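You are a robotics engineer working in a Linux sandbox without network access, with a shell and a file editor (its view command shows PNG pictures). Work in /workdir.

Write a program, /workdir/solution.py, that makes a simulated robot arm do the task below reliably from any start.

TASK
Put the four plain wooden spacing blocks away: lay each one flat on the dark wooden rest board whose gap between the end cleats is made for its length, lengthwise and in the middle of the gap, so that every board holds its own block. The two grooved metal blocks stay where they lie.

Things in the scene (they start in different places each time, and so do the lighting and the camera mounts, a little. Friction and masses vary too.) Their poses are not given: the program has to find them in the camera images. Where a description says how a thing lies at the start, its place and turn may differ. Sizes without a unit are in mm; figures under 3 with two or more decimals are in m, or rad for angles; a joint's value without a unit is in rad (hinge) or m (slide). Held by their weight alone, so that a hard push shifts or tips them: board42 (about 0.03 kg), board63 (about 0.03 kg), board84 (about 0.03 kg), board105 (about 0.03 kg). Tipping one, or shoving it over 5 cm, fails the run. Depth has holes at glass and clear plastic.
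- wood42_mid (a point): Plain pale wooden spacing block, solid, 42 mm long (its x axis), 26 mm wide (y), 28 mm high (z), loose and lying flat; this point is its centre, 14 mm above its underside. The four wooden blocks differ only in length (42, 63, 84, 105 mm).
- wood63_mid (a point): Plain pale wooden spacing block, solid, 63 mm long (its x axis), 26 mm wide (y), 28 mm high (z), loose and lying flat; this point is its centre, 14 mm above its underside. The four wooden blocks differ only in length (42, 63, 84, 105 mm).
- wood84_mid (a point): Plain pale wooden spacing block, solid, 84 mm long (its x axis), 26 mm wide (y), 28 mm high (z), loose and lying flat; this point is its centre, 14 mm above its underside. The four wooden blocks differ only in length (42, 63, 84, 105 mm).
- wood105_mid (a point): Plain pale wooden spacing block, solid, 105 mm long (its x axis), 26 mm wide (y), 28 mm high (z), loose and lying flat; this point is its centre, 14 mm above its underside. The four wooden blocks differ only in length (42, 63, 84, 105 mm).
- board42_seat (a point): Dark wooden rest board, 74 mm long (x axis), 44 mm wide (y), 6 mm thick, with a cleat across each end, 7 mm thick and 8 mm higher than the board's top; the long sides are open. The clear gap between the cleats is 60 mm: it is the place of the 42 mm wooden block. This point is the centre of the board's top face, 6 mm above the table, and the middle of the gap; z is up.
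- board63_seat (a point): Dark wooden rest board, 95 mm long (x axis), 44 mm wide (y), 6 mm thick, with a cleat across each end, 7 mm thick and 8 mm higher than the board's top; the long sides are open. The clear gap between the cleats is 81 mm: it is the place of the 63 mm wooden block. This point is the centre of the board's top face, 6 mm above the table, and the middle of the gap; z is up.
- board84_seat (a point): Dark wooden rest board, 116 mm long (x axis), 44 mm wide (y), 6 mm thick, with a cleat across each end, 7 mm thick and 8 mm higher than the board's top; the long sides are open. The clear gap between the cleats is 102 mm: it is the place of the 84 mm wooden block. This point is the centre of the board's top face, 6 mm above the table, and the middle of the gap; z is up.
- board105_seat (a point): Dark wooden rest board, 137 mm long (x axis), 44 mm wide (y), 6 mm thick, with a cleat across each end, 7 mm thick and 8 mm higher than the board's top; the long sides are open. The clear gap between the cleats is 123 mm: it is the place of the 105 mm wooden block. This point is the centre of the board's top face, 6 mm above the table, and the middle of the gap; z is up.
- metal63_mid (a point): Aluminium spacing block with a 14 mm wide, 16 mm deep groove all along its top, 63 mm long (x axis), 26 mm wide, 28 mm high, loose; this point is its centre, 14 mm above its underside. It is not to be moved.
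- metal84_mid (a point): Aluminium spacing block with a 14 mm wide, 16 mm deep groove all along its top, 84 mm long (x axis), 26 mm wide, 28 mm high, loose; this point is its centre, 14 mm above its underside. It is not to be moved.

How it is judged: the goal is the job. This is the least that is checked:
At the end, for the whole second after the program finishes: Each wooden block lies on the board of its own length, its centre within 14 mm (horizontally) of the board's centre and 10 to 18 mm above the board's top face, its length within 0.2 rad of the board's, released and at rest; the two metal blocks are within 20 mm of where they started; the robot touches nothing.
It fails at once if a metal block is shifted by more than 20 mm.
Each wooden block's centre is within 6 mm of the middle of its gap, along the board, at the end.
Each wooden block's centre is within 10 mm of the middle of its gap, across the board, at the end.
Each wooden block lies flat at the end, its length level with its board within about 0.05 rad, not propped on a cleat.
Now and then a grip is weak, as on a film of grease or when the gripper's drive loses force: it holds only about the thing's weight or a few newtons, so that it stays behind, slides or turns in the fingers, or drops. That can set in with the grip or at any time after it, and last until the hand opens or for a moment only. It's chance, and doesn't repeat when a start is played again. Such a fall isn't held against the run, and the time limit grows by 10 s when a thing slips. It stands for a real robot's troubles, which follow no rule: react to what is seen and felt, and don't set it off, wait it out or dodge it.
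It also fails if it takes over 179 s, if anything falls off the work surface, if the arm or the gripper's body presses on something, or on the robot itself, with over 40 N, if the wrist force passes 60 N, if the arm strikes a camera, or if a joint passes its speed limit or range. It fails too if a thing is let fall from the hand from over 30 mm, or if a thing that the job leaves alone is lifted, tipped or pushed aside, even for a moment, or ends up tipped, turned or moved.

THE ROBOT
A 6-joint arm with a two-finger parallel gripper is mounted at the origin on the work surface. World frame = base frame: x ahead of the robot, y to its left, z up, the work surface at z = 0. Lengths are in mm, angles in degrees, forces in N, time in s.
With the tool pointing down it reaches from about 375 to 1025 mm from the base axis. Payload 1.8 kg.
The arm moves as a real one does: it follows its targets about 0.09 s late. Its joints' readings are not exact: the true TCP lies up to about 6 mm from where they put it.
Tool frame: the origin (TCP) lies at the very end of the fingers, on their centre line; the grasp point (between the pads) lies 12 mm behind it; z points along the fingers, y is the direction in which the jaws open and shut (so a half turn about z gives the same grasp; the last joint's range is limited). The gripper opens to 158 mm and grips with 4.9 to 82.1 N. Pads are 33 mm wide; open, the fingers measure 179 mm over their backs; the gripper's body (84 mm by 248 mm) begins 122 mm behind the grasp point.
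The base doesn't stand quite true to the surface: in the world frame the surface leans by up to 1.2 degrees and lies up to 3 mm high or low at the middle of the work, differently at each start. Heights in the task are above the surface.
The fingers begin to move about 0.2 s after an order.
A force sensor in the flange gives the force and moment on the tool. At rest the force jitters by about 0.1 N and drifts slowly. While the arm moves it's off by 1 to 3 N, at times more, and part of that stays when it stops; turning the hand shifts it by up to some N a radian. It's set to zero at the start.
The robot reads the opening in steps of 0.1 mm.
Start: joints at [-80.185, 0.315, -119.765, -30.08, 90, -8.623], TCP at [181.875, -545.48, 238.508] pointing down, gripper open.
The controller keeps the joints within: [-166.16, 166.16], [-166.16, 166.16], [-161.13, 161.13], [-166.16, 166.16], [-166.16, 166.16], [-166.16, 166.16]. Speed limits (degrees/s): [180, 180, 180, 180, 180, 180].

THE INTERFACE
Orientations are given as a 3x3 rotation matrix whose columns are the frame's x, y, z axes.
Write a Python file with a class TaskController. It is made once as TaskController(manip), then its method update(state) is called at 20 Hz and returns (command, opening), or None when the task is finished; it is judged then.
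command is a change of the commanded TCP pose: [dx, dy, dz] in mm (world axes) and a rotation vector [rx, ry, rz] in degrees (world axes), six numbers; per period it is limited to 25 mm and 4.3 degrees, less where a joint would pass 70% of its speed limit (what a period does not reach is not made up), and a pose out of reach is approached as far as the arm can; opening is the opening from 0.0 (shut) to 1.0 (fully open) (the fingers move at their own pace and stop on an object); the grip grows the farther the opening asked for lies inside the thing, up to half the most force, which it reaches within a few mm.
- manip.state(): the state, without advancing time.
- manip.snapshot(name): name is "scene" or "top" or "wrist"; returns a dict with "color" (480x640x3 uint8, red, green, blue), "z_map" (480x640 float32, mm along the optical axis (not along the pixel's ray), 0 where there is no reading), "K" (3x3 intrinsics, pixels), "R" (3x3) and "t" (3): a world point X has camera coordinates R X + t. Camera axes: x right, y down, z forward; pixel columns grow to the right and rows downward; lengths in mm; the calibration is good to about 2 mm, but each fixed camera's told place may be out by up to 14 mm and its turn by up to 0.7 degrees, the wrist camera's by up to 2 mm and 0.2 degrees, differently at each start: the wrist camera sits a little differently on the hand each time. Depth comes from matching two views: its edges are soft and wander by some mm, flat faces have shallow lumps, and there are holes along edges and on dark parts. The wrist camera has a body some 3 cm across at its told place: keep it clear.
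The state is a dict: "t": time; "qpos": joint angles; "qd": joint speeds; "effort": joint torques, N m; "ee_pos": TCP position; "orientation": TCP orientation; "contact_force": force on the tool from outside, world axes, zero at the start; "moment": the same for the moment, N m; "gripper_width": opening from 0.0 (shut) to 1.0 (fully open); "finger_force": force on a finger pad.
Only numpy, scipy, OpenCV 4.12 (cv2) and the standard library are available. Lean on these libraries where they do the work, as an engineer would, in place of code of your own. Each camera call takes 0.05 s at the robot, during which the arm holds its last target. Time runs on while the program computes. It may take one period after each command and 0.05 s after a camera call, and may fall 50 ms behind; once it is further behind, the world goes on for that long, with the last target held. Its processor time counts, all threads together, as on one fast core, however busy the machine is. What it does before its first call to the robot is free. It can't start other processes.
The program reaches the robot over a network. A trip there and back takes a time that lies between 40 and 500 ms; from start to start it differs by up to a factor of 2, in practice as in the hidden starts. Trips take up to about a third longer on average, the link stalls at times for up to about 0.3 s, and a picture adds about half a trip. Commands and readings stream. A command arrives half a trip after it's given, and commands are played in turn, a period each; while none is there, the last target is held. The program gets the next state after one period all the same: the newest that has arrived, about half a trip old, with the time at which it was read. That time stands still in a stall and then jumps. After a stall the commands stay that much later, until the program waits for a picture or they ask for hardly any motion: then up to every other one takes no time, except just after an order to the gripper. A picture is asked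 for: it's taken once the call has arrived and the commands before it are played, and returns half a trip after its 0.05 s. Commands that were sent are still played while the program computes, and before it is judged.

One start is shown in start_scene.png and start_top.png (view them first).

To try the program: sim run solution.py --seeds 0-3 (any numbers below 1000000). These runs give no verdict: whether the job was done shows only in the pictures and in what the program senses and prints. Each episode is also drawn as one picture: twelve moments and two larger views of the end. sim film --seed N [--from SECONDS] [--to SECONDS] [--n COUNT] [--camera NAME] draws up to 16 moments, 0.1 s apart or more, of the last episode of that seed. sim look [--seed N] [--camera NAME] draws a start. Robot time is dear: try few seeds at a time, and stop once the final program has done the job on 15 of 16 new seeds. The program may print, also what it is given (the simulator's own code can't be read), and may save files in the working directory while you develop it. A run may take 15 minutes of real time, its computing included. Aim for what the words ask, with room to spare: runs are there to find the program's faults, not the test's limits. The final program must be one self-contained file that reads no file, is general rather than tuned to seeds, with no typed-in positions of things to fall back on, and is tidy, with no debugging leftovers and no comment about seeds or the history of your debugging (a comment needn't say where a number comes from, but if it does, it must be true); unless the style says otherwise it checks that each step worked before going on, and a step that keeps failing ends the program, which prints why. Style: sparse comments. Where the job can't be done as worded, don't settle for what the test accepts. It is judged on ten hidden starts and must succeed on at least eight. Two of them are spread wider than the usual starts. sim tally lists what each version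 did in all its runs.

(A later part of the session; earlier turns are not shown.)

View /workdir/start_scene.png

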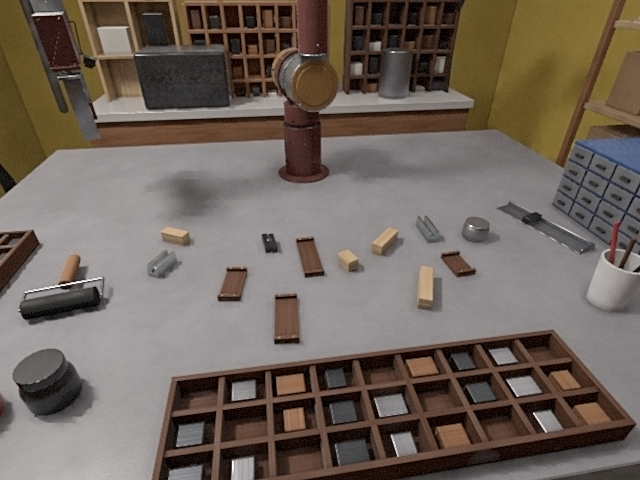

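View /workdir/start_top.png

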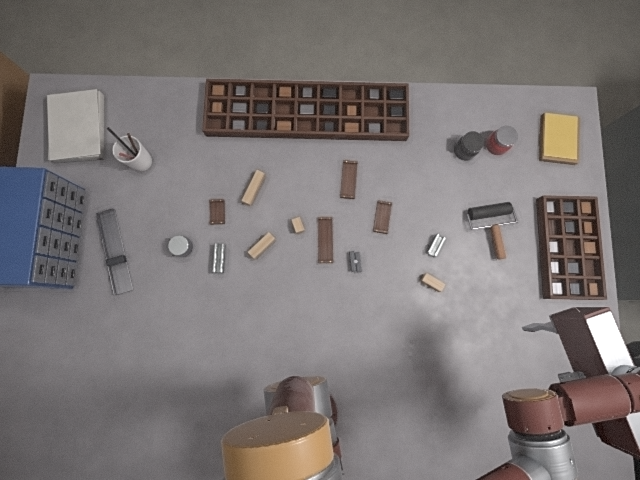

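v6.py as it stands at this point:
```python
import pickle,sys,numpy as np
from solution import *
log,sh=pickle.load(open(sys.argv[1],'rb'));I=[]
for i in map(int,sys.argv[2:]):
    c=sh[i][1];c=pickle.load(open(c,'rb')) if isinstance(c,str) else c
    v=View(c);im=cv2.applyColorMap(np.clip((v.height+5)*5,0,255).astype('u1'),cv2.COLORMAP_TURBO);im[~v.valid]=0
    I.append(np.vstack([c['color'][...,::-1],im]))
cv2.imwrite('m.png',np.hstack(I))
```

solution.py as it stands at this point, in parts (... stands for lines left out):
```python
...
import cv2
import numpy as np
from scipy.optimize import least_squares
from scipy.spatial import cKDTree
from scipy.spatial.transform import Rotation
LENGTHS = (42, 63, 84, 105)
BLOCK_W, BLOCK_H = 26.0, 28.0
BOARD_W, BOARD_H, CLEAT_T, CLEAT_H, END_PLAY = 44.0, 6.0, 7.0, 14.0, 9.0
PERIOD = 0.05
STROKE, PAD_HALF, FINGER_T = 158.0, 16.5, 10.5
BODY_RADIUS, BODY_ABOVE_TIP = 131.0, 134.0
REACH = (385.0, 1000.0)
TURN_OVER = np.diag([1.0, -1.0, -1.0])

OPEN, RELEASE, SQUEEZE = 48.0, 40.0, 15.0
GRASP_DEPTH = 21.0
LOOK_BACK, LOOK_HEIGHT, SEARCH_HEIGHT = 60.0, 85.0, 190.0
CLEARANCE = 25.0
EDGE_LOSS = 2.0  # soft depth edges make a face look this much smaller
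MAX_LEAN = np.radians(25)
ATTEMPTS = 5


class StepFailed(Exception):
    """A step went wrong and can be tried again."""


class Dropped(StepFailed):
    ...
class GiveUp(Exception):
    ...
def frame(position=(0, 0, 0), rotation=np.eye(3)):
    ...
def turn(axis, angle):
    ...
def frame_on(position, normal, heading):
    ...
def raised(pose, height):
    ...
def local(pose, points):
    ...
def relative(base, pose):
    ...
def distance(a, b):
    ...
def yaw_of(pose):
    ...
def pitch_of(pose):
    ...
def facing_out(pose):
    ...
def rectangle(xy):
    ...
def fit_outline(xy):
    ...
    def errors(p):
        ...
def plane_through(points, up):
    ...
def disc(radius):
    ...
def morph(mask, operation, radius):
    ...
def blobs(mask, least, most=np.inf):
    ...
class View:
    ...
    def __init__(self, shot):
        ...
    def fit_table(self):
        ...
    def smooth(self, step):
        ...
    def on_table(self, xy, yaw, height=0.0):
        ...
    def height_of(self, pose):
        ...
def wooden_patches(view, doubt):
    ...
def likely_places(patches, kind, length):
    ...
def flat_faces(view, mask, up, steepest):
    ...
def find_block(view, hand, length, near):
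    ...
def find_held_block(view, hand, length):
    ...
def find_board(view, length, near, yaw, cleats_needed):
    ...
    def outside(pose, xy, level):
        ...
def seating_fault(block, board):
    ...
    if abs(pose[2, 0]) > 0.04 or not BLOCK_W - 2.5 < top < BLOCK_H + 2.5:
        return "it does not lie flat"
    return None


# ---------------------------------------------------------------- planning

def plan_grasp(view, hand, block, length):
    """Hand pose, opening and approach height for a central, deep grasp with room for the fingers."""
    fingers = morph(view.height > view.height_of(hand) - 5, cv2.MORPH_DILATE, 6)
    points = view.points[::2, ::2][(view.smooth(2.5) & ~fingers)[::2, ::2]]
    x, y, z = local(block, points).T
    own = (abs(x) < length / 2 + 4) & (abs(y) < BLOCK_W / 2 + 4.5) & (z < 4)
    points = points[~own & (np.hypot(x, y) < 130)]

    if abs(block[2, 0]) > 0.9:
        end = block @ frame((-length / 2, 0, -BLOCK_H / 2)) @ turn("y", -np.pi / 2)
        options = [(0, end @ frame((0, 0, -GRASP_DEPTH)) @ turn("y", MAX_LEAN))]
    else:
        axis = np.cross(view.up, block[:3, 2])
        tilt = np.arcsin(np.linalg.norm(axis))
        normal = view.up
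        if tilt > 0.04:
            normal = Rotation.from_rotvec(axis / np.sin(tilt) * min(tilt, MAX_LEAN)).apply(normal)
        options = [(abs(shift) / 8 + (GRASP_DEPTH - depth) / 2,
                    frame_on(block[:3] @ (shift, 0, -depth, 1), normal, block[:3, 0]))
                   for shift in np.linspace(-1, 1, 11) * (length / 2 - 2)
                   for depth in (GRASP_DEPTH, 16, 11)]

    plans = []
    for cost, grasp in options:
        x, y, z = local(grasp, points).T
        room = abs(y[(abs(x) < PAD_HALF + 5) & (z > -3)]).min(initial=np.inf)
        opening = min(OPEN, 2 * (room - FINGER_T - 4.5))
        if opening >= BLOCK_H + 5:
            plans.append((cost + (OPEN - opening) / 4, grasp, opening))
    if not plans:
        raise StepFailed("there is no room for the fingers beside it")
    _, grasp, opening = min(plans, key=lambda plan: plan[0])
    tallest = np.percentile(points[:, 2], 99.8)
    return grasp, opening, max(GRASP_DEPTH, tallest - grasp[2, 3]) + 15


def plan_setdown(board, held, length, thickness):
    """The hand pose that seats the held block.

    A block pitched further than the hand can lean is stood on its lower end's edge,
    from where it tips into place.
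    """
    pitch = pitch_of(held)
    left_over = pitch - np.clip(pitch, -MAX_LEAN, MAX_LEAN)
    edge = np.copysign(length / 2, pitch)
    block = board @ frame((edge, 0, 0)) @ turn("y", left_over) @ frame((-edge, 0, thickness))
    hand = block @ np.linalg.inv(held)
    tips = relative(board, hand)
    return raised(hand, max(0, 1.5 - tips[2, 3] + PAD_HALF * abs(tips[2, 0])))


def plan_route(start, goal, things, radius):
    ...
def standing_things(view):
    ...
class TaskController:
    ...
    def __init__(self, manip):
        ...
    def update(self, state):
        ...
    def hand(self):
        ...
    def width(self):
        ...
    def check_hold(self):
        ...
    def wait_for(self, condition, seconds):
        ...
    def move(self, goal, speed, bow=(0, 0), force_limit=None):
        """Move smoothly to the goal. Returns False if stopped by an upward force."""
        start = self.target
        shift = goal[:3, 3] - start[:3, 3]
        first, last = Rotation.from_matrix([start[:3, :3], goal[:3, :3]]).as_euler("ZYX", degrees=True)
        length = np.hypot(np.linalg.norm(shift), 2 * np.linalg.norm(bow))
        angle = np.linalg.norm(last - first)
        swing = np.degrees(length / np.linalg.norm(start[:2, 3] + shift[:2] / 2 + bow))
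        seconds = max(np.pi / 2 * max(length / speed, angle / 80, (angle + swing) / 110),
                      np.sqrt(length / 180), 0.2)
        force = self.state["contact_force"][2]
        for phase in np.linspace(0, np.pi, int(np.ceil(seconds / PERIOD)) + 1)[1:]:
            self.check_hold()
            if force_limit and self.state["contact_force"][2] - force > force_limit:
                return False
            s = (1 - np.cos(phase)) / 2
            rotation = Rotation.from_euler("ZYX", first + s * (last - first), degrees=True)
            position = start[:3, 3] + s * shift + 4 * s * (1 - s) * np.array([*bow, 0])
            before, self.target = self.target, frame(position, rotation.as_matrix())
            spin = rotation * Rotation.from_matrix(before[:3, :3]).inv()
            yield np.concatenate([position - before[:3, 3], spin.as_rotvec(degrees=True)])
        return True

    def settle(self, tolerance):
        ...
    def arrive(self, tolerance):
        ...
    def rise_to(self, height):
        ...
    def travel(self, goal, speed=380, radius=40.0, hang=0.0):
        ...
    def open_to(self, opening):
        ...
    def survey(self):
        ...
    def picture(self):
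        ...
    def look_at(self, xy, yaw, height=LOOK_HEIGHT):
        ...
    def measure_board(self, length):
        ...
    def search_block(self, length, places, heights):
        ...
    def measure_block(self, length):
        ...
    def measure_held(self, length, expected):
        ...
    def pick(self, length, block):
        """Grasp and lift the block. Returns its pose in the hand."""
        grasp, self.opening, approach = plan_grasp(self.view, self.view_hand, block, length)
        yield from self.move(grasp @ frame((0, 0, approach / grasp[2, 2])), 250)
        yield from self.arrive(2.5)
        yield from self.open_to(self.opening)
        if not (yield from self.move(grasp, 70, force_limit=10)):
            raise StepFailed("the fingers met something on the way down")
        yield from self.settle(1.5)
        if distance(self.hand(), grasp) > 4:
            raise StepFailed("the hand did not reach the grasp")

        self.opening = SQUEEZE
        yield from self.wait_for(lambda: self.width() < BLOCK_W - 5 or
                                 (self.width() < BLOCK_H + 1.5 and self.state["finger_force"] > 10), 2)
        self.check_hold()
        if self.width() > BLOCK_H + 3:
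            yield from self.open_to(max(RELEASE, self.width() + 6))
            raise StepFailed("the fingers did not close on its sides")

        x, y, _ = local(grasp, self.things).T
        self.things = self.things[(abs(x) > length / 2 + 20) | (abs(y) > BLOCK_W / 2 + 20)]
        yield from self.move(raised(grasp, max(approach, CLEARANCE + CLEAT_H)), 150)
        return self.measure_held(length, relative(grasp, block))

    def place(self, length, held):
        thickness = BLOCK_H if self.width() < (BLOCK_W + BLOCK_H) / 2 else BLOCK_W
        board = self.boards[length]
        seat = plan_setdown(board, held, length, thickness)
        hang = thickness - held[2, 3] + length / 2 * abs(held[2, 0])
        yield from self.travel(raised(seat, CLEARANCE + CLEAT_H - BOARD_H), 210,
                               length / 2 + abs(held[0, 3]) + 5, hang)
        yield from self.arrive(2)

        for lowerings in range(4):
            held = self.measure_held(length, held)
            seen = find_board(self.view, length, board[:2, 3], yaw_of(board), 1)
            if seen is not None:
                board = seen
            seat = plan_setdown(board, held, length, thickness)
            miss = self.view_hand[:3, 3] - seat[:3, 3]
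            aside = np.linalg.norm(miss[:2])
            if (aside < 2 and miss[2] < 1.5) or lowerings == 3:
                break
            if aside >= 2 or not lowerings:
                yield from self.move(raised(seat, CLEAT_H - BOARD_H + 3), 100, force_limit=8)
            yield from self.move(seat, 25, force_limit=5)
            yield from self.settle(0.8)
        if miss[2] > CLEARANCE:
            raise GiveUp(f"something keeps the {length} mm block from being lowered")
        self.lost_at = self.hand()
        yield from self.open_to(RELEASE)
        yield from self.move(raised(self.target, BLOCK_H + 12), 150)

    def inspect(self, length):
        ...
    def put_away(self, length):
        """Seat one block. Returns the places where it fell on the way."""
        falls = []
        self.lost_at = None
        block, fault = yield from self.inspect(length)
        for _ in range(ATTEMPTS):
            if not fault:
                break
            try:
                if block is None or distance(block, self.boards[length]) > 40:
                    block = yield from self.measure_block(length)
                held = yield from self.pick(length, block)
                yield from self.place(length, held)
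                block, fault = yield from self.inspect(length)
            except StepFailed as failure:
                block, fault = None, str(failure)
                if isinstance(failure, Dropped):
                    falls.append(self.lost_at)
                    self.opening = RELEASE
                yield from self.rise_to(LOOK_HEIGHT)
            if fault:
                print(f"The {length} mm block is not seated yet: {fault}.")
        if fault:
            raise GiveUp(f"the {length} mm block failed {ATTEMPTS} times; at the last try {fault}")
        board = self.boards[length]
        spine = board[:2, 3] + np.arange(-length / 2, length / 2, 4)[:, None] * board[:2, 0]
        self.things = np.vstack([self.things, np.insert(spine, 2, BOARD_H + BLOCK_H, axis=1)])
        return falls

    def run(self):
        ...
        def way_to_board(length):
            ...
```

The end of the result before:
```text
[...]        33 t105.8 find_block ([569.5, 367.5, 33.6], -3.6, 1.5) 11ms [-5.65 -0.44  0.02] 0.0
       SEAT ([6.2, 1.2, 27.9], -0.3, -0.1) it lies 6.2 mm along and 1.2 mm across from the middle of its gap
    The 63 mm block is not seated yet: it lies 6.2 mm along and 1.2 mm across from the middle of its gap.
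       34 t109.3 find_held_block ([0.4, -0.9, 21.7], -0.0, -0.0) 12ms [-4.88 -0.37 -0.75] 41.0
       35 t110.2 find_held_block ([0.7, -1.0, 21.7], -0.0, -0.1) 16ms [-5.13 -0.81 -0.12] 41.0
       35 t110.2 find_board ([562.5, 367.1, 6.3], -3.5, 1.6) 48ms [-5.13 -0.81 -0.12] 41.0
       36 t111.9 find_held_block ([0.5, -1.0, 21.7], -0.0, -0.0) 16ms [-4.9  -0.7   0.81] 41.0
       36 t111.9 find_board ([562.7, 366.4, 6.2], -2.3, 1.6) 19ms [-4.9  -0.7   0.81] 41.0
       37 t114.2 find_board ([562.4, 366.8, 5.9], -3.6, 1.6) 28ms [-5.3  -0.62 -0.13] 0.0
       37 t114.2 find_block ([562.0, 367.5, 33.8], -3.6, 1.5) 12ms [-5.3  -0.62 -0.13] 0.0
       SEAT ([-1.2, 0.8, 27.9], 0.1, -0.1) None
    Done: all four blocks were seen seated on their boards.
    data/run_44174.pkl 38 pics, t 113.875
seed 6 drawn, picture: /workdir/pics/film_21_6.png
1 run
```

```bash
cd /workdir; cat > pk.py <<'E'
import pickle,sys,numpy as np
np.set_printoptions(precision=1, suppress=True, linewidth=200)
for f in sys.argv[1:]:
    log,sh=pickle.load(open(f,'rb'));F=np.array([l[0]['contact_force'] for l in log]);d=np.linalg.norm(F[6:]-F[:-6],axis=1);i=d.argmax()
    for st,T,o in log[max(0,i-6):i+12:2]:print(st['t'],st['ee_pos'],T[:3,3],st['contact_force'],o,round(st['gripper_width']*158,1),round(st['finger_force']))
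    q=np.array([abs(l[0]['qd']).max() for l in log]);s=log[q.argmax()][0];print('qd',s['t'],s['qd'],s['qpos'],s['ee_pos']);print([(i,round(s[2]['t'])) for i,s in enumerate(sh)])
E
python3 pk.py data/run_44866.pkl data/run_44174.pkl
```

View /workdir/pics/film_20_10.png

```text
96.7583 [572.4 357.7  12.7] [571.2 356.9   9.9] [-2.3 -3.1 15.3] 40.0 25.9 48
96.8583 [572.8 358.4  12.8] [571.2 356.9   9.9] [ 1.8 -0.3  9.4] 40.0 33.4 5
96.95 [573.  357.7  12.7] [571.2 356.9  13.7] [ 1.1 -2.1 11.6] 40.0 39.0 6
97.0583 [573.  357.9  12.8] [571.2 356.9  23.7] [ 1.9 -1.4 11.1] 40.0 39.9 5
97.1583 [573.  357.9  12.8] [571.2 356.9  36.1] [ 1.8 -1.2 10.7] 40.0 40.0 5
97.2583 [571.2 356.3  12.8] [571.2 356.9  46.1] [ 2.5 -1.9  1.3] 40.0 40.0 1
97.3333 [566.2 354.3  14.9] [571.2 356.9  49.9] [-0.1 -2.7 -3.1] 40.0 40.0 0
97.4583 [569.7 355.8  34.3] [568.8 356.5  53.1] [ 1.2 -2.2 -0.3] 40.0 40.0 0
97.5583 [572.1 357.4  47.3] [562.5 355.5  61.3] [ 0.8 -2.6  1.5] 40.0 40.0 0
qd 6.5917 [-34.   11.7  15.7   4.8  -1.3 -87.1] [ -41.7   15.1 -130.8  -55.    90.5  -74.3] [ 469.6 -298.9   81.1]
[(0, 0), (1, 0), (2, 5), (3, 8), (4, 11), (5, 16), (6, 17), (7, 20), (8, 21), (9, 23), (10, 25), (11, 27), (12, 29), (13, 33), (14, 37), (15, 38), (16, 41), (17, 43), (18, 44), (19, 46), (20, 48), (21, 50), (22, 53), (23, 55), (24, 57), (25, 58), (26, 61), (27, 62), (28, 66), (29, 67), (30, 69), (31, 71), (32, 73), (33, 75), (34, 78), (35, 81), (36, 84), (37, 88), (38, 90), (39, 93)]
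30.8417 [ 448.9 -175.1   84.5] [467.  -86.4  87.7] [-4.8 -1.9 -0.8] 40.0 40.0 0
30.95 [ 454.3 -143.4   85. ] [469.1 -74.1  87.8] [-5.6 -2.2  0.1] 40.0 40.0 0
31.05 [ 458.7 -118.    85.2] [469.8 -69.9  87.8] [-4.   5.9  0.2] 40.0 40.0 0
31.1333 [ 459.1 -116.1   85.5] [469.8 -69.9  87.8] [ -7.6 -10.4  -1. ] 40.0 40.0 0
31.25 [464.1 -92.5  86.3] [469.8 -69.9  87.8] [-6.1 -1.1 -0.4] 40.0 40.0 0
31.3583 [466.7 -76.6  86.4] [469.8 -69.9  87.8] [-5.7  0.4 -0.3] 40.0 40.0 0
31.4583 [468.1 -71.   86.8] [469.3 -70.6  87.8] [-5.8 -0.6  0.1] 40.0 40.0 0
31.9333 [469.2 -70.5  87.6] [465.4 -75.8  87.8] [-6.3 -1.7 -0.3] 40.0 40.0 0
32.0333 [469.2 -70.5  87.6] [457.8 -86.1  87.8] [-6.  -1.6 -0.4] 40.0 40.0 0
qd 73.0833 [ -1.5 -56.8  17.7 125.2   0.1  -2.8] [   0.1   11.1 -150.8  -81.3   90.7   -0.1] [465.2  90.7  76.7]
[(0, 0), (1, 1), (2, 5), (3, 8), (4, 12), (5, 17), (6, 19), (7, 22), (8, 25), (9, 26), (10, 28), (11, 30), (12, 32), (13, 34), (14, 38), (15, 42), (16, 44), (17, 46), (18, 48), (19, 50), (20, 54), (21, 63), (22, 66), (23, 69), (24, 71), (25, 76), (26, 78), (27, 81), (28, 85), (29, 92), (30, 96), (31, 101), (32, 103), (33, 106), (34, 109), (35, 110), (36, 112), (37, 114)]
```

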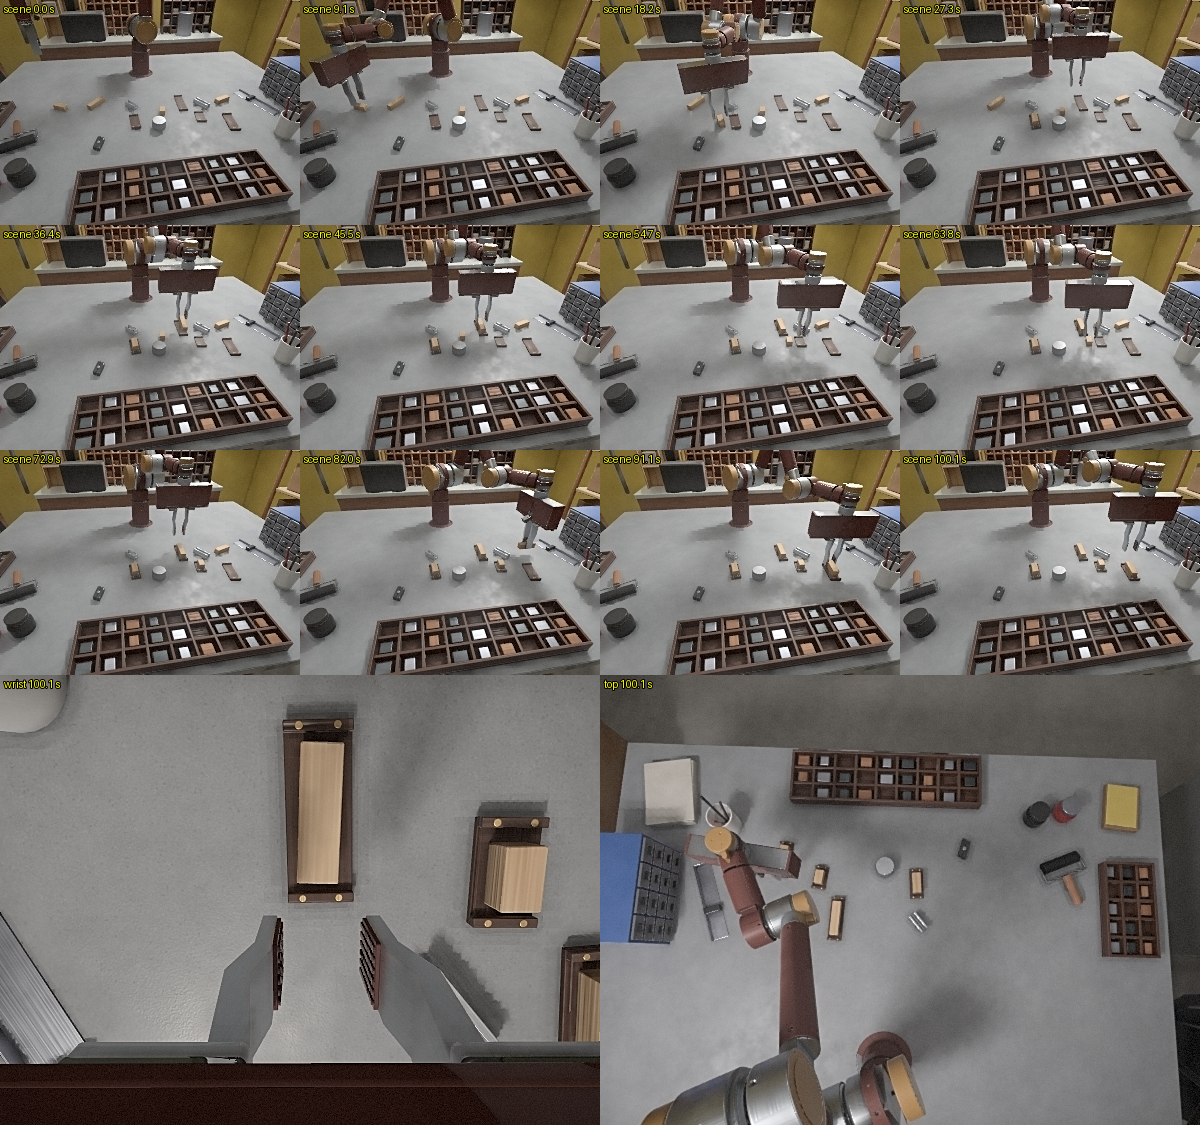

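```bash
cd /workdir; cat > off4.py <<'E'
import pickle,numpy as np
from solution import *
np.set_printoptions(precision=2, suppress=True, linewidth=200)
log,sh=pickle.load(open('data/run_44866.pkl','rb'))
for i in range(35,40):
    n,c,st=sh[i];v=View(c);h=frame(st['ee_pos'],st['orientation']@TURN_OVER);b=find_block(v,h,84,h[:2,3]);d=find_held_block(v,h,84)
    print(i,st['t'],st['gripper_width']*158,None if d is None else (d[:3,3],pitch_of(d)))
    if b is not None: g,o,a=plan_grasp(v,h,b,84);print(b[:3,:3].T@v.up,v.height_of(b),relative(b,g)[:3,3],o,a)
for st,T,o in log[::4]:
    if 88<st['t']<97:print(st['t'],st['ee_pos'],T[:3,3],st['contact_force'],o)
E
python3 off4.py; python3 v6.py data/run_44866.pkl 36 38 39
```

View /workdir/m.png

```text
35 81.1833 25.88265771472004 (array([-0.78,  2.48, 17.02]), np.float64(0.0013370341764245887))
36 84.4083 39.99037243476058 None
[-0.  0.  1.] 27.86436347526272 [-40.  -0. -21.] 47.5051320503504 36.39257291916286
37 87.6833 25.88265771472004 (array([38.57,  0.84, 17.45]), np.float64(0.004945869083120027))
38 90.025 25.88265771472004 (array([39.57,  0.44, 21.34]), np.float64(0.002497960187280258))
39 92.8083 25.88265771472004 (array([39.57,  0.21, 21.19]), np.float64(0.0033209667875538557))
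88.1833 [504.32 345.36  52.21] [513.06 346.49  51.17] [ 3.38 -2.58  0.45] 15.0
88.3833 [509.64 348.02  55.04] [525.87 348.68  50.89] [ 3.2  -2.6   0.19] 15.0
88.5833 [518.73 352.36  54.68] [540.64 351.21  50.55] [ 1.08 -2.27  0.29] 15.0
88.7833 [531.63 355.48  54.49] [554.22 353.53  50.25] [ 1.63 -3.56 -0.39] 15.0
88.9833 [545.13 358.12  53.99] [563.72 355.15  50.03] [ 1.53 -2.25 -0.93] 15.0
89.1833 [557.08 359.91  53.57] [567.14 355.74  49.96] [ 1.13 -2.47 -0.55] 15.0
89.375 [563.78 360.72  53.34] [567.14 355.74  49.96] [ 0.91 -2.16 -0.43] 15.0
89.575 [565.46 359.1   51.9 ] [567.14 355.74  49.96] [ 0.31 -2.55 -0.26] 15.0
90.1333 [567.22 355.8   50.11] [567.17 355.77  47.19] [ 0.7  -1.98 -0.39] 15.0
90.3333 [567.43 355.68  49.83] [567.35 355.94  30.99] [ 0.71 -2.06  0.38] 15.0
90.5333 [568.33 355.92  38.66] [567.47 356.05  20.97] [ 0.83 -2.44  0.77] 15.0
90.7333 [568.33 355.73  22.91] [567.47 356.05  18.9 ] [ 0.73 -2.31 -1.36] 15.0
90.9333 [568.8  356.04  20.94] [567.47 356.05  14.25] [ 1.03 -2.31 -0.  ] 15.0
91.125 [568.06 355.6   16.93] [567.47 356.05  10.52] [ 0.91 -2.42 -0.16] 15.0
91.3333 [568.73 355.87  12.82] [567.47 356.05   9.97] [ 0.68 -2.63  2.57] 15.0
91.525 [570.12 356.66  12.75] [567.47 356.05   9.97] [-1.63 -3.19 10.31] 15.0
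91.7333 [570.14 356.67  12.76] [567.47 356.05   9.97] [-1.38 -3.15 10.18] 15.0
91.925 [570.14 356.67  12.76] [567.47 356.05   9.97] [-1.56 -3.14 10.12] 15.0
92.125 [570.14 356.67  12.76] [567.47 356.05   9.97] [-1.56 -3.13 10.32] 15.0
92.325 [570.14 356.67  12.75] [567.47 356.05   9.97] [-1.55 -2.97 10.1 ] 15.0
92.5333 [570.14 356.67  12.76] [567.87 356.07   9.97] [-1.4  -3.08 10.36] 15.0
93.075 [570.14 356.67  12.76] [570.21 356.19   9.97] [-1.39 -3.38 10.11] 15.0
93.275 [570.94 357.07  12.69] [570.21 356.19   9.97] [-2.47 -3.3  15.54] 15.0
93.475 [571.24 357.23  12.7 ] [570.21 356.19   9.97] [-1.9  -3.12 14.98] 15.0
93.675 [571.24 357.23  12.7 ] [570.21 356.19   9.97] [-1.95 -3.19 15.03] 15.0
93.875 [571.24 357.23  12.7 ] [570.21 356.19   9.97] [-2.11 -3.15 15.07] 15.0
94.075 [571.24 357.23  12.7 ] [570.21 356.19   9.97] [-1.83 -3.4  15.11] 15.0
94.2667 [571.23 357.23  12.7 ] [570.21 356.19   9.97] [-1.84 -3.21 15.02] 15.0
94.8 [571.24 357.23  12.7 ] [571.23 356.91   9.92] [-2.04 -3.11 15.01] 15.0
95.0167 [571.98 357.53  12.69] [571.23 356.91   9.92] [-2.31 -3.26 15.1 ] 15.0
95.2167 [572.41 357.69  12.68] [571.23 356.91   9.92] [-2.26 -3.39 15.56] 15.0
95.4167 [572.41 357.7   12.68] [571.23 356.91   9.92] [-2.45 -3.37 15.43] 15.0
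95.6167 [572.41 357.69  12.68] [571.23 356.91   9.92] [-2.08 -3.31 15.32] 15.0
95.8167 [572.41 357.69  12.68] [571.23 356.91   9.92] [-2.12 -2.97 15.33] 15.0
96.0083 [572.41 357.7   12.68] [571.23 356.91   9.92] [-2.07 -3.15 15.32] 15.0
96.5583 [572.41 357.69  12.68] [571.23 356.91   9.92] [-2.16 -3.04 15.16] 40.0
96.7583 [572.41 357.69  12.68] [571.23 356.91   9.92] [-2.3  -3.08 15.28] 40.0
96.95 [573.01 357.69  12.74] [571.23 356.91  13.74] [ 1.12 -2.08 11.61] 40.0
```

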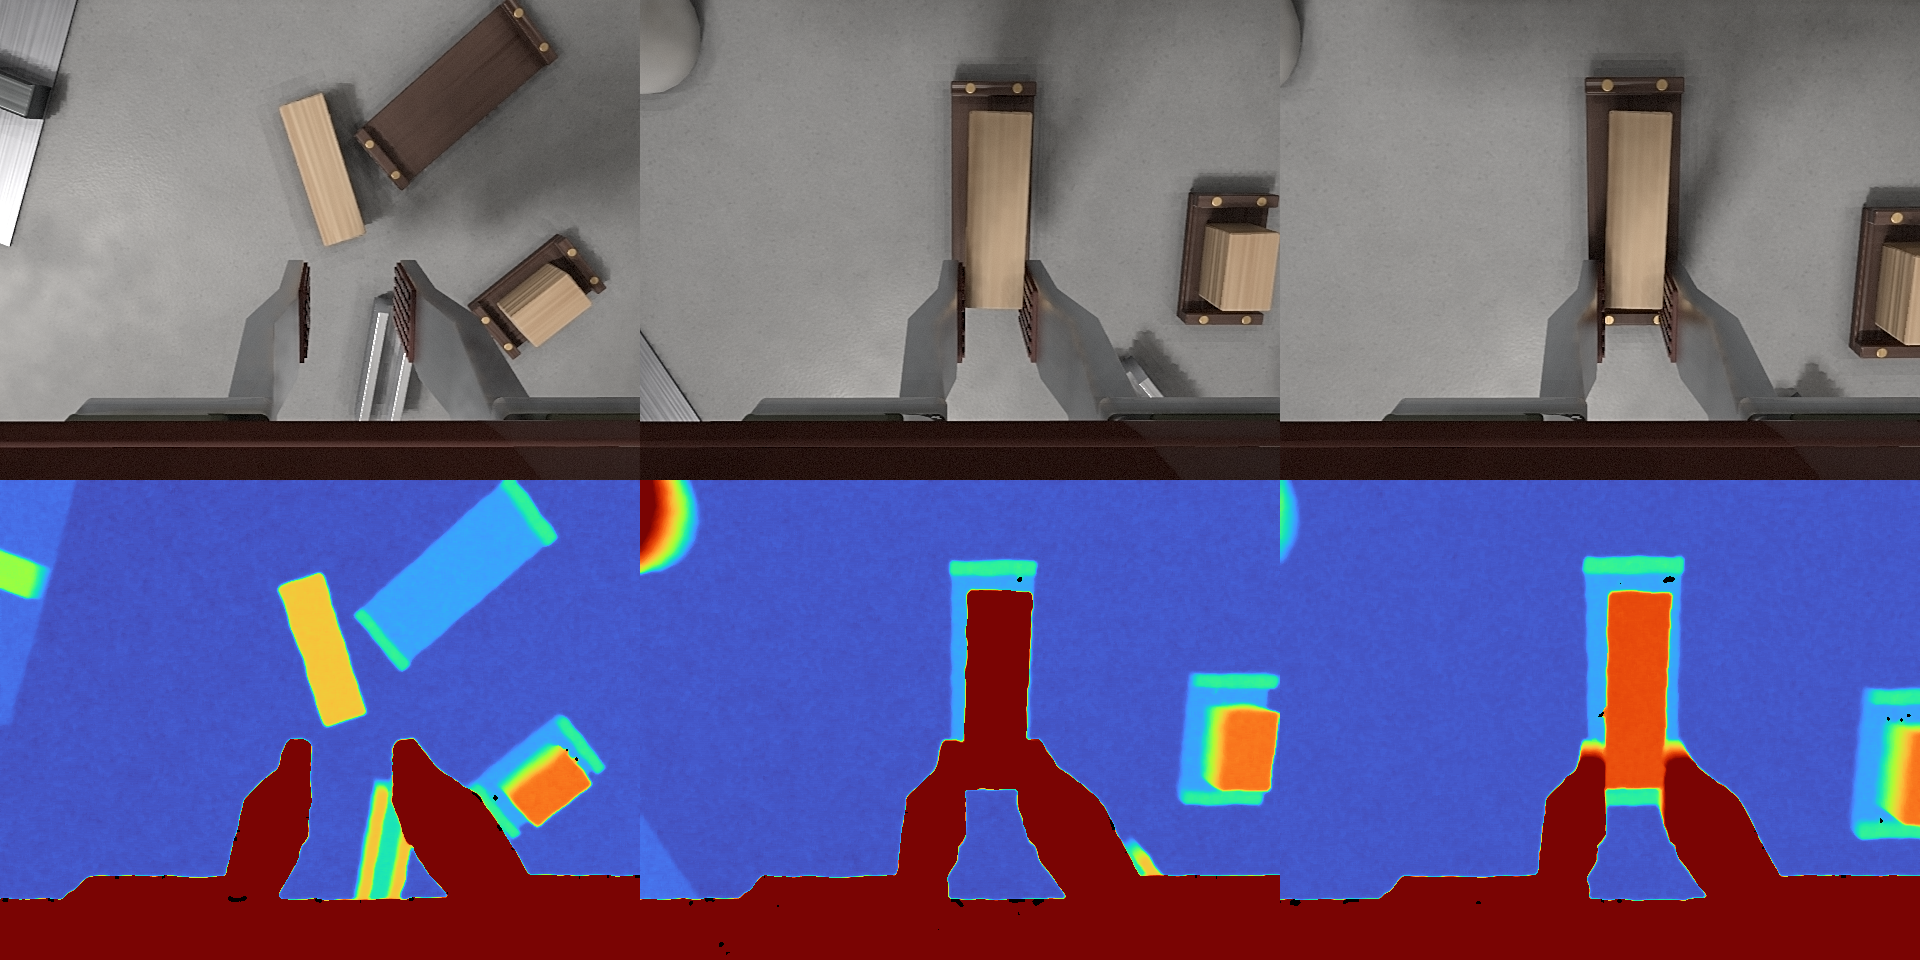

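```bash
cd /workdir; python3 - <<'E'
s=open('solution.py').read()
def rep(a,b):
    global s
    assert s.count(a)==1,a
    s=s.replace(a,b)
rep("abs(shift) / 8 +","abs(shift) / 3 +")
rep("for depth in (GRASP_DEPTH, 16, 11)]","for depth in (GRASP_DEPTH, 16, 10)\n                   if depth < GRASP_DEPTH or not over_cleat(shift, length)]")
rep('''def plan_grasp(''','''def over_cleat(shift, length):
    """Whether fingers this far from a seated block's middle would stand above a cleat."""
    return abs(shift) + PAD_HALF + 2 > length / 2 + END_PLAY


def hang_of(held, length):
    """How far the held block's lowest edge lies beyond the fingertips."""
    return BLOCK_H * held[2, 2] + length / 2 * abs(held[2, 0]) - held[2, 3]


def plan_grasp(''')
rep('''    return raised(hand, max(0, 1.5 - tips[2, 3] + PAD_HALF * abs(tips[2, 0])))''',
'''    lowest = 3 + (CLEAT_H - BOARD_H) * over_cleat(tips[0, 3], length) + PAD_HALF * abs(tips[2, 0])
    return raised(hand, max(0, lowest - tips[2, 3]))''')
rep("angle = np.linalg.norm(last - first)","angle = np.linalg.norm((last - first) * (1, 3, 3))  # leaning swings the whole wrist")
rep('self.state["finger_force"] > 10','self.state["finger_force"] > 1')
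rep("ATTEMPTS = 5","ATTEMPTS = 6")
rep('''        return self.measure_held(length, relative(grasp, block))
''','''        expected = relative(grasp, block)
        held = self.measure_held(length, expected)
        sag = hang_of(held, length) - hang_of(expected, length)
        if sag > 6:
            yield from self.move(raised(grasp, sag), 50, force_limit=5)
            yield from self.settle(1)
            yield from self.release()
            raise StepFailed("it slid in the fingers and was set down again")
        return held

    def release(self):
        self.lost_at = self.hand()
        yield from self.open_to(RELEASE)
        yield from self.move(raised(self.target, BLOCK_H + 12), 150)
''')
rep('''being lowered")
        self.lost_at = self.hand()
        yield from self.open_to(RELEASE)
        yield from self.move(raised(self.target, BLOCK_H + 12), 150)
''','''being lowered")
        yield from self.release()
''')
rep("        hang = thickness - held[2, 3] + length / 2 * abs(held[2, 0])\n","")
rep("+ 5, hang)","+ 5, hang_of(held, length))")
rep('''        board = self.boards[length]
        spine''','''        board = self.boards[length]
        along, across, _ = local(board, block[:3, 3])
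        print(f"The {length} mm block is seated, {along:+.1f} mm along and {across:+.1f} mm across.")
        spine''')
s=s.replace("lost_at","left_at")
open('solution.py','w').write(s)
E
sed -n '/^# -* control/,$p' solution.py; sim run solution.py --seeds 100-105
```

```text
# ----------------------------------------------------------------- control

class TaskController:
    """Steps are generators that yield one command per period."""

    def __init__(self, manip):
        self.manip = manip
        self.state = manip.state()
        self.home = self.target = self.hand()
        self.opening = OPEN
        self.mount = None
        self.view = self.view_hand = None
        self.patches = self.things = None
        self.boards = {}
        self.left_at = None
        self.steps = self.run()

    def update(self, state):
        self.state = state
        try:
            return next(self.steps), self.opening / STROKE
        except StopIteration:
            print("Done: all four blocks were seen seated on their boards.")
        except (GiveUp, StepFailed) as reason:
            print(f"Stopped: {reason}.")
        return None

    def hand(self):
        return frame(self.state["ee_pos"], np.asarray(self.state["orientation"]) @ TURN_OVER)

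    def width(self):
        return self.state["gripper_width"] * STROKE

    def check_hold(self):
        if self.opening == SQUEEZE and self.width() < BLOCK_W - 5:
            self.left_at = self.hand()
            raise Dropped("it slipped from the fingers")

    def wait_for(self, condition, seconds):
        end = self.state["t"] + seconds
        while not condition():
            if self.state["t"] > end:
                return False
            yield np.zeros(6)
        return True

    def move(self, goal, speed, bow=(0, 0), force_limit=None):
        """Move smoothly to the goal. Returns False if stopped by an upward force."""
        start = self.target
        shift = goal[:3, 3] - start[:3, 3]
        first, last = Rotation.from_matrix([start[:3, :3], goal[:3, :3]]).as_euler("ZYX", degrees=True)
        length = np.hypot(np.linalg.norm(shift), 2 * np.linalg.norm(bow))
        angle = np.linalg.norm((last - first) * (1, 3, 3))  # leaning swings the whole wrist
        swing = np.degrees(length / np.linalg.norm(start[:2, 3] + shift[:2] / 2 + bow))
        seconds = max(np.pi / 2 * max(length / speed, angle / 80, (angle + swing) / 110),
                      np.sqrt(length / 180), 0.2)
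        force = self.state["contact_force"][2]
        for phase in np.linspace(0, np.pi, int(np.ceil(seconds / PERIOD)) + 1)[1:]:
            self.check_hold()
            if force_limit and self.state["contact_force"][2] - force > force_limit:
                return False
            s = (1 - np.cos(phase)) / 2
            rotation = Rotation.from_euler("ZYX", first + s * (last - first), degrees=True)
            position = start[:3, 3] + s * shift + 4 * s * (1 - s) * np.array([*bow, 0])
            before, self.target = self.target, frame(position, rotation.as_matrix())
            spin = rotation * Rotation.from_matrix(before[:3, :3]).inv()
            yield np.concatenate([position - before[:3, 3], spin.as_rotvec(degrees=True)])
        return True

    def settle(self, tolerance):
        """Wait until the hand is at its target (True) or at rest elsewhere (False)."""
        for _ in range(8):
            before = self.hand()
            if (yield from self.wait_for(lambda: distance(self.hand(), self.target) < tolerance, 0.6)):
                return True
            if distance(before, self.hand()) < 0.3:
                break
        return False

    def arrive(self, tolerance):
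        """Settle in free air. Commands are relative, so a lasting offset is made up here."""
        goal = self.target
        if not (yield from self.settle(tolerance)) and distance(self.hand(), goal) > 2.5:
            self.target = self.hand()
            yield from self.move(goal, 100)
            yield from self.settle(tolerance)

    def rise_to(self, height):
        climb = height - self.view.height_of(self.target)
        if climb > 3:
            yield from self.move(raised(self.target, climb), 250)

    def travel(self, goal, speed=380, radius=40.0, hang=0.0):
        """Cross the table to the goal, or to a point above it if things are in the way."""
        bow, height = plan_route(self.target, goal, self.things, radius)
        height += CLEARANCE + hang
        yield from self.rise_to(height)
        yield from self.move(raised(goal, max(0, height - self.view.height_of(goal))), speed, bow)

    def open_to(self, opening):
        self.opening = opening
        if not (yield from self.wait_for(lambda: abs(self.width() - opening) < 3, 3)):
            raise GiveUp("the fingers do not open")

    def survey(self):
        scene, self.view = View(self.manip.snapshot("scene")), View(self.manip.snapshot("top"))
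        self.patches = np.vstack([wooden_patches(self.view, 0), wooden_patches(scene, 12)])
        self.things = standing_things(self.view)

    def picture(self):
        shot = self.manip.snapshot("wrist")
        self.state = self.manip.state()
        self.view = View(shot)
        if self.mount is None:
            self.mount = relative(self.view.camera, self.hand())
        self.view_hand = self.view.camera @ self.mount

    def look_at(self, xy, yaw, height=LOOK_HEIGHT):
        pose = facing_out(self.view.on_table(xy, yaw, height)) @ frame((-LOOK_BACK, -6, 0))
        reach = np.linalg.norm(pose[:2, 3])
        pose[:2, 3] *= np.clip(reach, *REACH) / reach
        yield from self.travel(pose)
        if self.mount is None:
            # The arm starts off its commanded pose; after one move it comes to rest on it.
            yield from self.settle(0)
            self.target = self.hand()
        yield from self.arrive(2.5)
        self.picture()

    def measure_board(self, length):
        known = self.boards.get(length)
        places = likely_places(self.patches, "board", length)
        if known is not None:
            places = [(known[:2, 3], yaw_of(known) + skew) for skew in (0, 0.4, -0.4)]
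        for height in (LOOK_HEIGHT, LOOK_HEIGHT + 40):
            for xy, yaw in places:
                yield from self.look_at(xy, yaw, height)
                board = find_board(self.view, length, xy, yaw, 2 if known is None else 1)
                if board is not None:
                    self.boards[length] = board
                    return board
        raise GiveUp(f"the board for the {length} mm block was not found")

    def search_block(self, length, places, heights):
        for xy, yaw in places:
            for height in heights:
                yield from self.look_at(xy, yaw, height)
                block = find_block(self.view, self.view_hand, length, xy)
                if block is not None and np.linalg.norm(block[:2, 3] - xy) > 25:
                    xy, yaw = block[:2, 3], yaw_of(block)
                    yield from self.look_at(xy, yaw)
                    block = find_block(self.view, self.view_hand, length, xy)
                if block is not None:
                    return block
        return None

    def measure_block(self, length):
        heights = (LOOK_HEIGHT, SEARCH_HEIGHT)
        if self.left_at is None:
            block = yield from self.search_block(length, likely_places(self.patches, "block", length), heights)
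        else:
            block = yield from self.search_block(length, [(self.left_at[:2, 3], yaw_of(self.left_at))], heights)
        if block is None:
            yield from self.travel(self.home)
            yield from self.arrive(5)
            self.survey()
            block = yield from self.search_block(length, likely_places(self.patches, "block", length), heights)
        if block is None:
            raise GiveUp(f"the {length} mm block was not found")
        return block

    def measure_held(self, length, expected):
        self.picture()
        self.check_hold()
        held = find_held_block(self.view, self.view_hand, length)
        return expected if held is None else held

    def pick(self, length, block):
        """Grasp and lift the block. Returns its pose in the hand."""
        grasp, self.opening, approach = plan_grasp(self.view, self.view_hand, block, length)
        yield from self.move(grasp @ frame((0, 0, approach / grasp[2, 2])), 250)
        yield from self.arrive(2.5)
        yield from self.open_to(self.opening)
        if not (yield from self.move(grasp, 70, force_limit=10)):
            raise StepFailed("the fingers met something on the way down")
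        yield from self.settle(1.5)
        if distance(self.hand(), grasp) > 4:
            raise StepFailed("the hand did not reach the grasp")

        self.opening = SQUEEZE
        yield from self.wait_for(lambda: self.width() < BLOCK_W - 5 or
                                 (self.width() < BLOCK_H + 1.5 and self.state["finger_force"] > 1), 2)
        self.check_hold()
        if self.width() > BLOCK_H + 3:
            yield from self.open_to(max(RELEASE, self.width() + 6))
            raise StepFailed("the fingers did not close on its sides")

        x, y, _ = local(grasp, self.things).T
        self.things = self.things[(abs(x) > length / 2 + 20) | (abs(y) > BLOCK_W / 2 + 20)]
        yield from self.move(raised(grasp, max(approach, CLEARANCE + CLEAT_H)), 150)
        expected = relative(grasp, block)
        held = self.measure_held(length, expected)
        sag = hang_of(held, length) - hang_of(expected, length)
        if sag > 6:
            yield from self.move(raised(grasp, sag), 50, force_limit=5)
            yield from self.settle(1)
            yield from self.release()
            raise StepFailed("it slid in the fingers and was set down again")
        return held

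    def release(self):
        self.left_at = self.hand()
        yield from self.open_to(RELEASE)
        yield from self.move(raised(self.target, BLOCK_H + 12), 150)

    def place(self, length, held):
        thickness = BLOCK_H if self.width() < (BLOCK_W + BLOCK_H) / 2 else BLOCK_W
        board = self.boards[length]
        seat = plan_setdown(board, held, length, thickness)
        yield from self.travel(raised(seat, CLEARANCE + CLEAT_H - BOARD_H), 210,
                               length / 2 + abs(held[0, 3]) + 5, hang_of(held, length))
        yield from self.arrive(2)

        for lowerings in range(4):
            held = self.measure_held(length, held)
            seen = find_board(self.view, length, board[:2, 3], yaw_of(board), 1)
            if seen is not None:
                board = seen
            seat = plan_setdown(board, held, length, thickness)
            miss = self.view_hand[:3, 3] - seat[:3, 3]
            aside = np.linalg.norm(miss[:2])
            if (aside < 2 and miss[2] < 1.5) or lowerings == 3:
                break
            if aside >= 2 or not lowerings:
                yield from self.move(raised(seat, CLEAT_H - BOARD_H + 3), 100, force_limit=8)
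            yield from self.move(seat, 25, force_limit=5)
            yield from self.settle(0.8)
        if miss[2] > CLEARANCE:
            raise GiveUp(f"something keeps the {length} mm block from being lowered")
        yield from self.release()

    def inspect(self, length):
        """Look at a board. Returns its block, if in view, and what is wrong, if anything."""
        board = yield from self.measure_board(length)
        block = find_block(self.view, self.view_hand, length, board[:2, 3])
        return block, seating_fault(block, board)

    def put_away(self, length):
        """Seat one block. Returns the places where it fell on the way."""
        falls = []
        self.left_at = None
        block, fault = yield from self.inspect(length)
        for _ in range(ATTEMPTS):
            if not fault:
                break
            try:
                if block is None or distance(block, self.boards[length]) > 40:
                    block = yield from self.measure_block(length)
                held = yield from self.pick(length, block)
                yield from self.place(length, held)
                block, fault = yield from self.inspect(length)
            except StepFailed as failure:
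                block, fault = None, str(failure)
                if isinstance(failure, Dropped):
                    falls.append(self.left_at)
                    self.opening = RELEASE
                yield from self.rise_to(LOOK_HEIGHT)
            if fault:
                print(f"The {length} mm block is not seated yet: {fault}.")
        if fault:
            raise GiveUp(f"the {length} mm block failed {ATTEMPTS} times; at the last try {fault}")
        board = self.boards[length]
        along, across, _ = local(board, block[:3, 3])
        print(f"The {length} mm block is seated, {along:+.1f} mm along and {across:+.1f} mm across.")
        spine = board[:2, 3] + np.arange(-length / 2, length / 2, 4)[:, None] * board[:2, 0]
        self.things = np.vstack([self.things, np.insert(spine, 2, BOARD_H + BLOCK_H, axis=1)])
        return falls

    def run(self):
        self.survey()
        if len(self.patches) == 0:
            raise GiveUp("no wooden things are in view")

        def way_to_board(length):
            xy, _ = likely_places(self.patches, "board", length)[0]
            return np.linalg.norm(xy - self.target[:2, 3])

        waiting = set(LENGTHS)
        while waiting:
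            length = min(waiting, key=way_to_board)
            falls = yield from self.put_away(length)
            # A falling block may have disturbed one that was already seated.
            waiting |= {other for other, board in self.boards.items()
                        if any(distance(fall, board) < 150 for fall in falls)}
            waiting.remove(length)
seed 100: ran (70.65 s, 1.12 s of it while the program computed)
  peaks (forces smoothed over 0.04 s; joint_speed as a share of its limit): {'wrist_N': 8.88, 'joint_speed': 0.41}
  printed:
    The 63 mm block is seated, -0.9 mm along and +0.9 mm across.
    The 105 mm block is seated, -0.5 mm along and +0.9 mm across.
    The 42 mm block is seated, -1.0 mm along and +0.3 mm across.
    The 84 mm block is seated, -0.5 mm along and +0.6 mm across.
    Done: all four blocks were seen seated on their boards.
seed 101: ran (64.58 s, 1.08 s of it while the program computed)
  peaks (forces smoothed over 0.04 s; joint_speed as a share of its limit): {'wrist_N': 4.76, 'joint_speed': 0.35}
  printed:
    The 105 mm block is seated, +0.2 mm along and +0.2 mm across.
    The 84 mm block is not seated yet: it slipped from the fingers.
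    The 84 mm block is seated, +0.4 mm along and +0.5 mm across.
    The 42 mm block is seated, -0.5 mm along and +0.6 mm across.
    The 63 mm block is seated, -0.2 mm along and +0.1 mm across.
    Done: all four blocks were seen seated on their boards.
seed 102: ran (64.13 s, 1.1 s of it while the program computed)
  peaks (forces smoothed over 0.04 s; joint_speed as a share of its limit): {'wrist_N': 3.73, 'joint_speed': 0.54}
  printed:
    The 105 mm block is seated, -2.4 mm along and +0.0 mm across.
    The 84 mm block is seated, -0.5 mm along and -0.0 mm across.
    The 63 mm block is seated, -0.2 mm along and +0.4 mm across.
    The 42 mm block is not seated yet: it slipped from the fingers.
    The 42 mm block is seated, -0.8 mm along and +0.3 mm across.
    Done: all four blocks were seen seated on their boards.
seed 103: ran (66.89 s, 1.08 s of it while the program computed)
  peaks (forces smoothed over 0.04 s; joint_speed as a share of its limit): {'wrist_N': 5.97, 'joint_speed': 0.46}
  printed:
    The 84 mm block is seated, -0.3 mm along and -0.0 mm across.
    The 105 mm block is seated, -0.5 mm along and +0.2 mm across.
    The 63 mm block is seated, -0.1 mm along and +0.9 mm across.
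    The 42 mm block is seated, -1.3 mm along and +0.2 mm across.
    Done: all four blocks were seen seated on their boards.
seed 104: ran (64.6 s, 1.18 s of it while the program computed)
  peaks (forces smoothed over 0.04 s; joint_speed as a share of its limit): {'wrist_N': 4.75, 'joint_speed': 0.44}
  printed:
    The 63 mm block is seated, +0.2 mm along and +0.4 mm across.
    The 84 mm block is seated, -1.0 mm along and +0.0 mm across.
    The 105 mm block is seated, -0.8 mm along and +0.5 mm across.
    The 42 mm block is seated, -0.7 mm along and +0.9 mm across.
    Done: all four blocks were seen seated on their boards.
seed 105: ran (63.33 s, 1.13 s of it while the program computed)
  peaks (forces smoothed over 0.04 s; joint_speed as a share of its limit): {'wrist_N': 2.98, 'joint_speed': 0.51}
  printed:
    The 63 mm block is seated, -0.7 mm along and +0.3 mm across.
    The 105 mm block is seated, +0.4 mm along and +0.1 mm across.
    The 42 mm block is seated, -0.1 mm along and +0.5 mm across.
    The 84 mm block is seated, -0.2 mm along and +1.1 mm across.
    Done: all four blocks were seen seated on their boards.
seed 100 drawn, picture: /workdir/pics/film_27_100.png
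seed 101 drawn, picture: /workdir/pics/film_27_101.png
seed 102 drawn, picture: /workdir/pics/film_27_102.png
seed 103 drawn, picture: /workdir/pics/film_27_103.png
seed 104 drawn, picture: /workdir/pics/film_27_104.png
seed 105 drawn, picture: /workdir/pics/film_27_105.png
6 run
```

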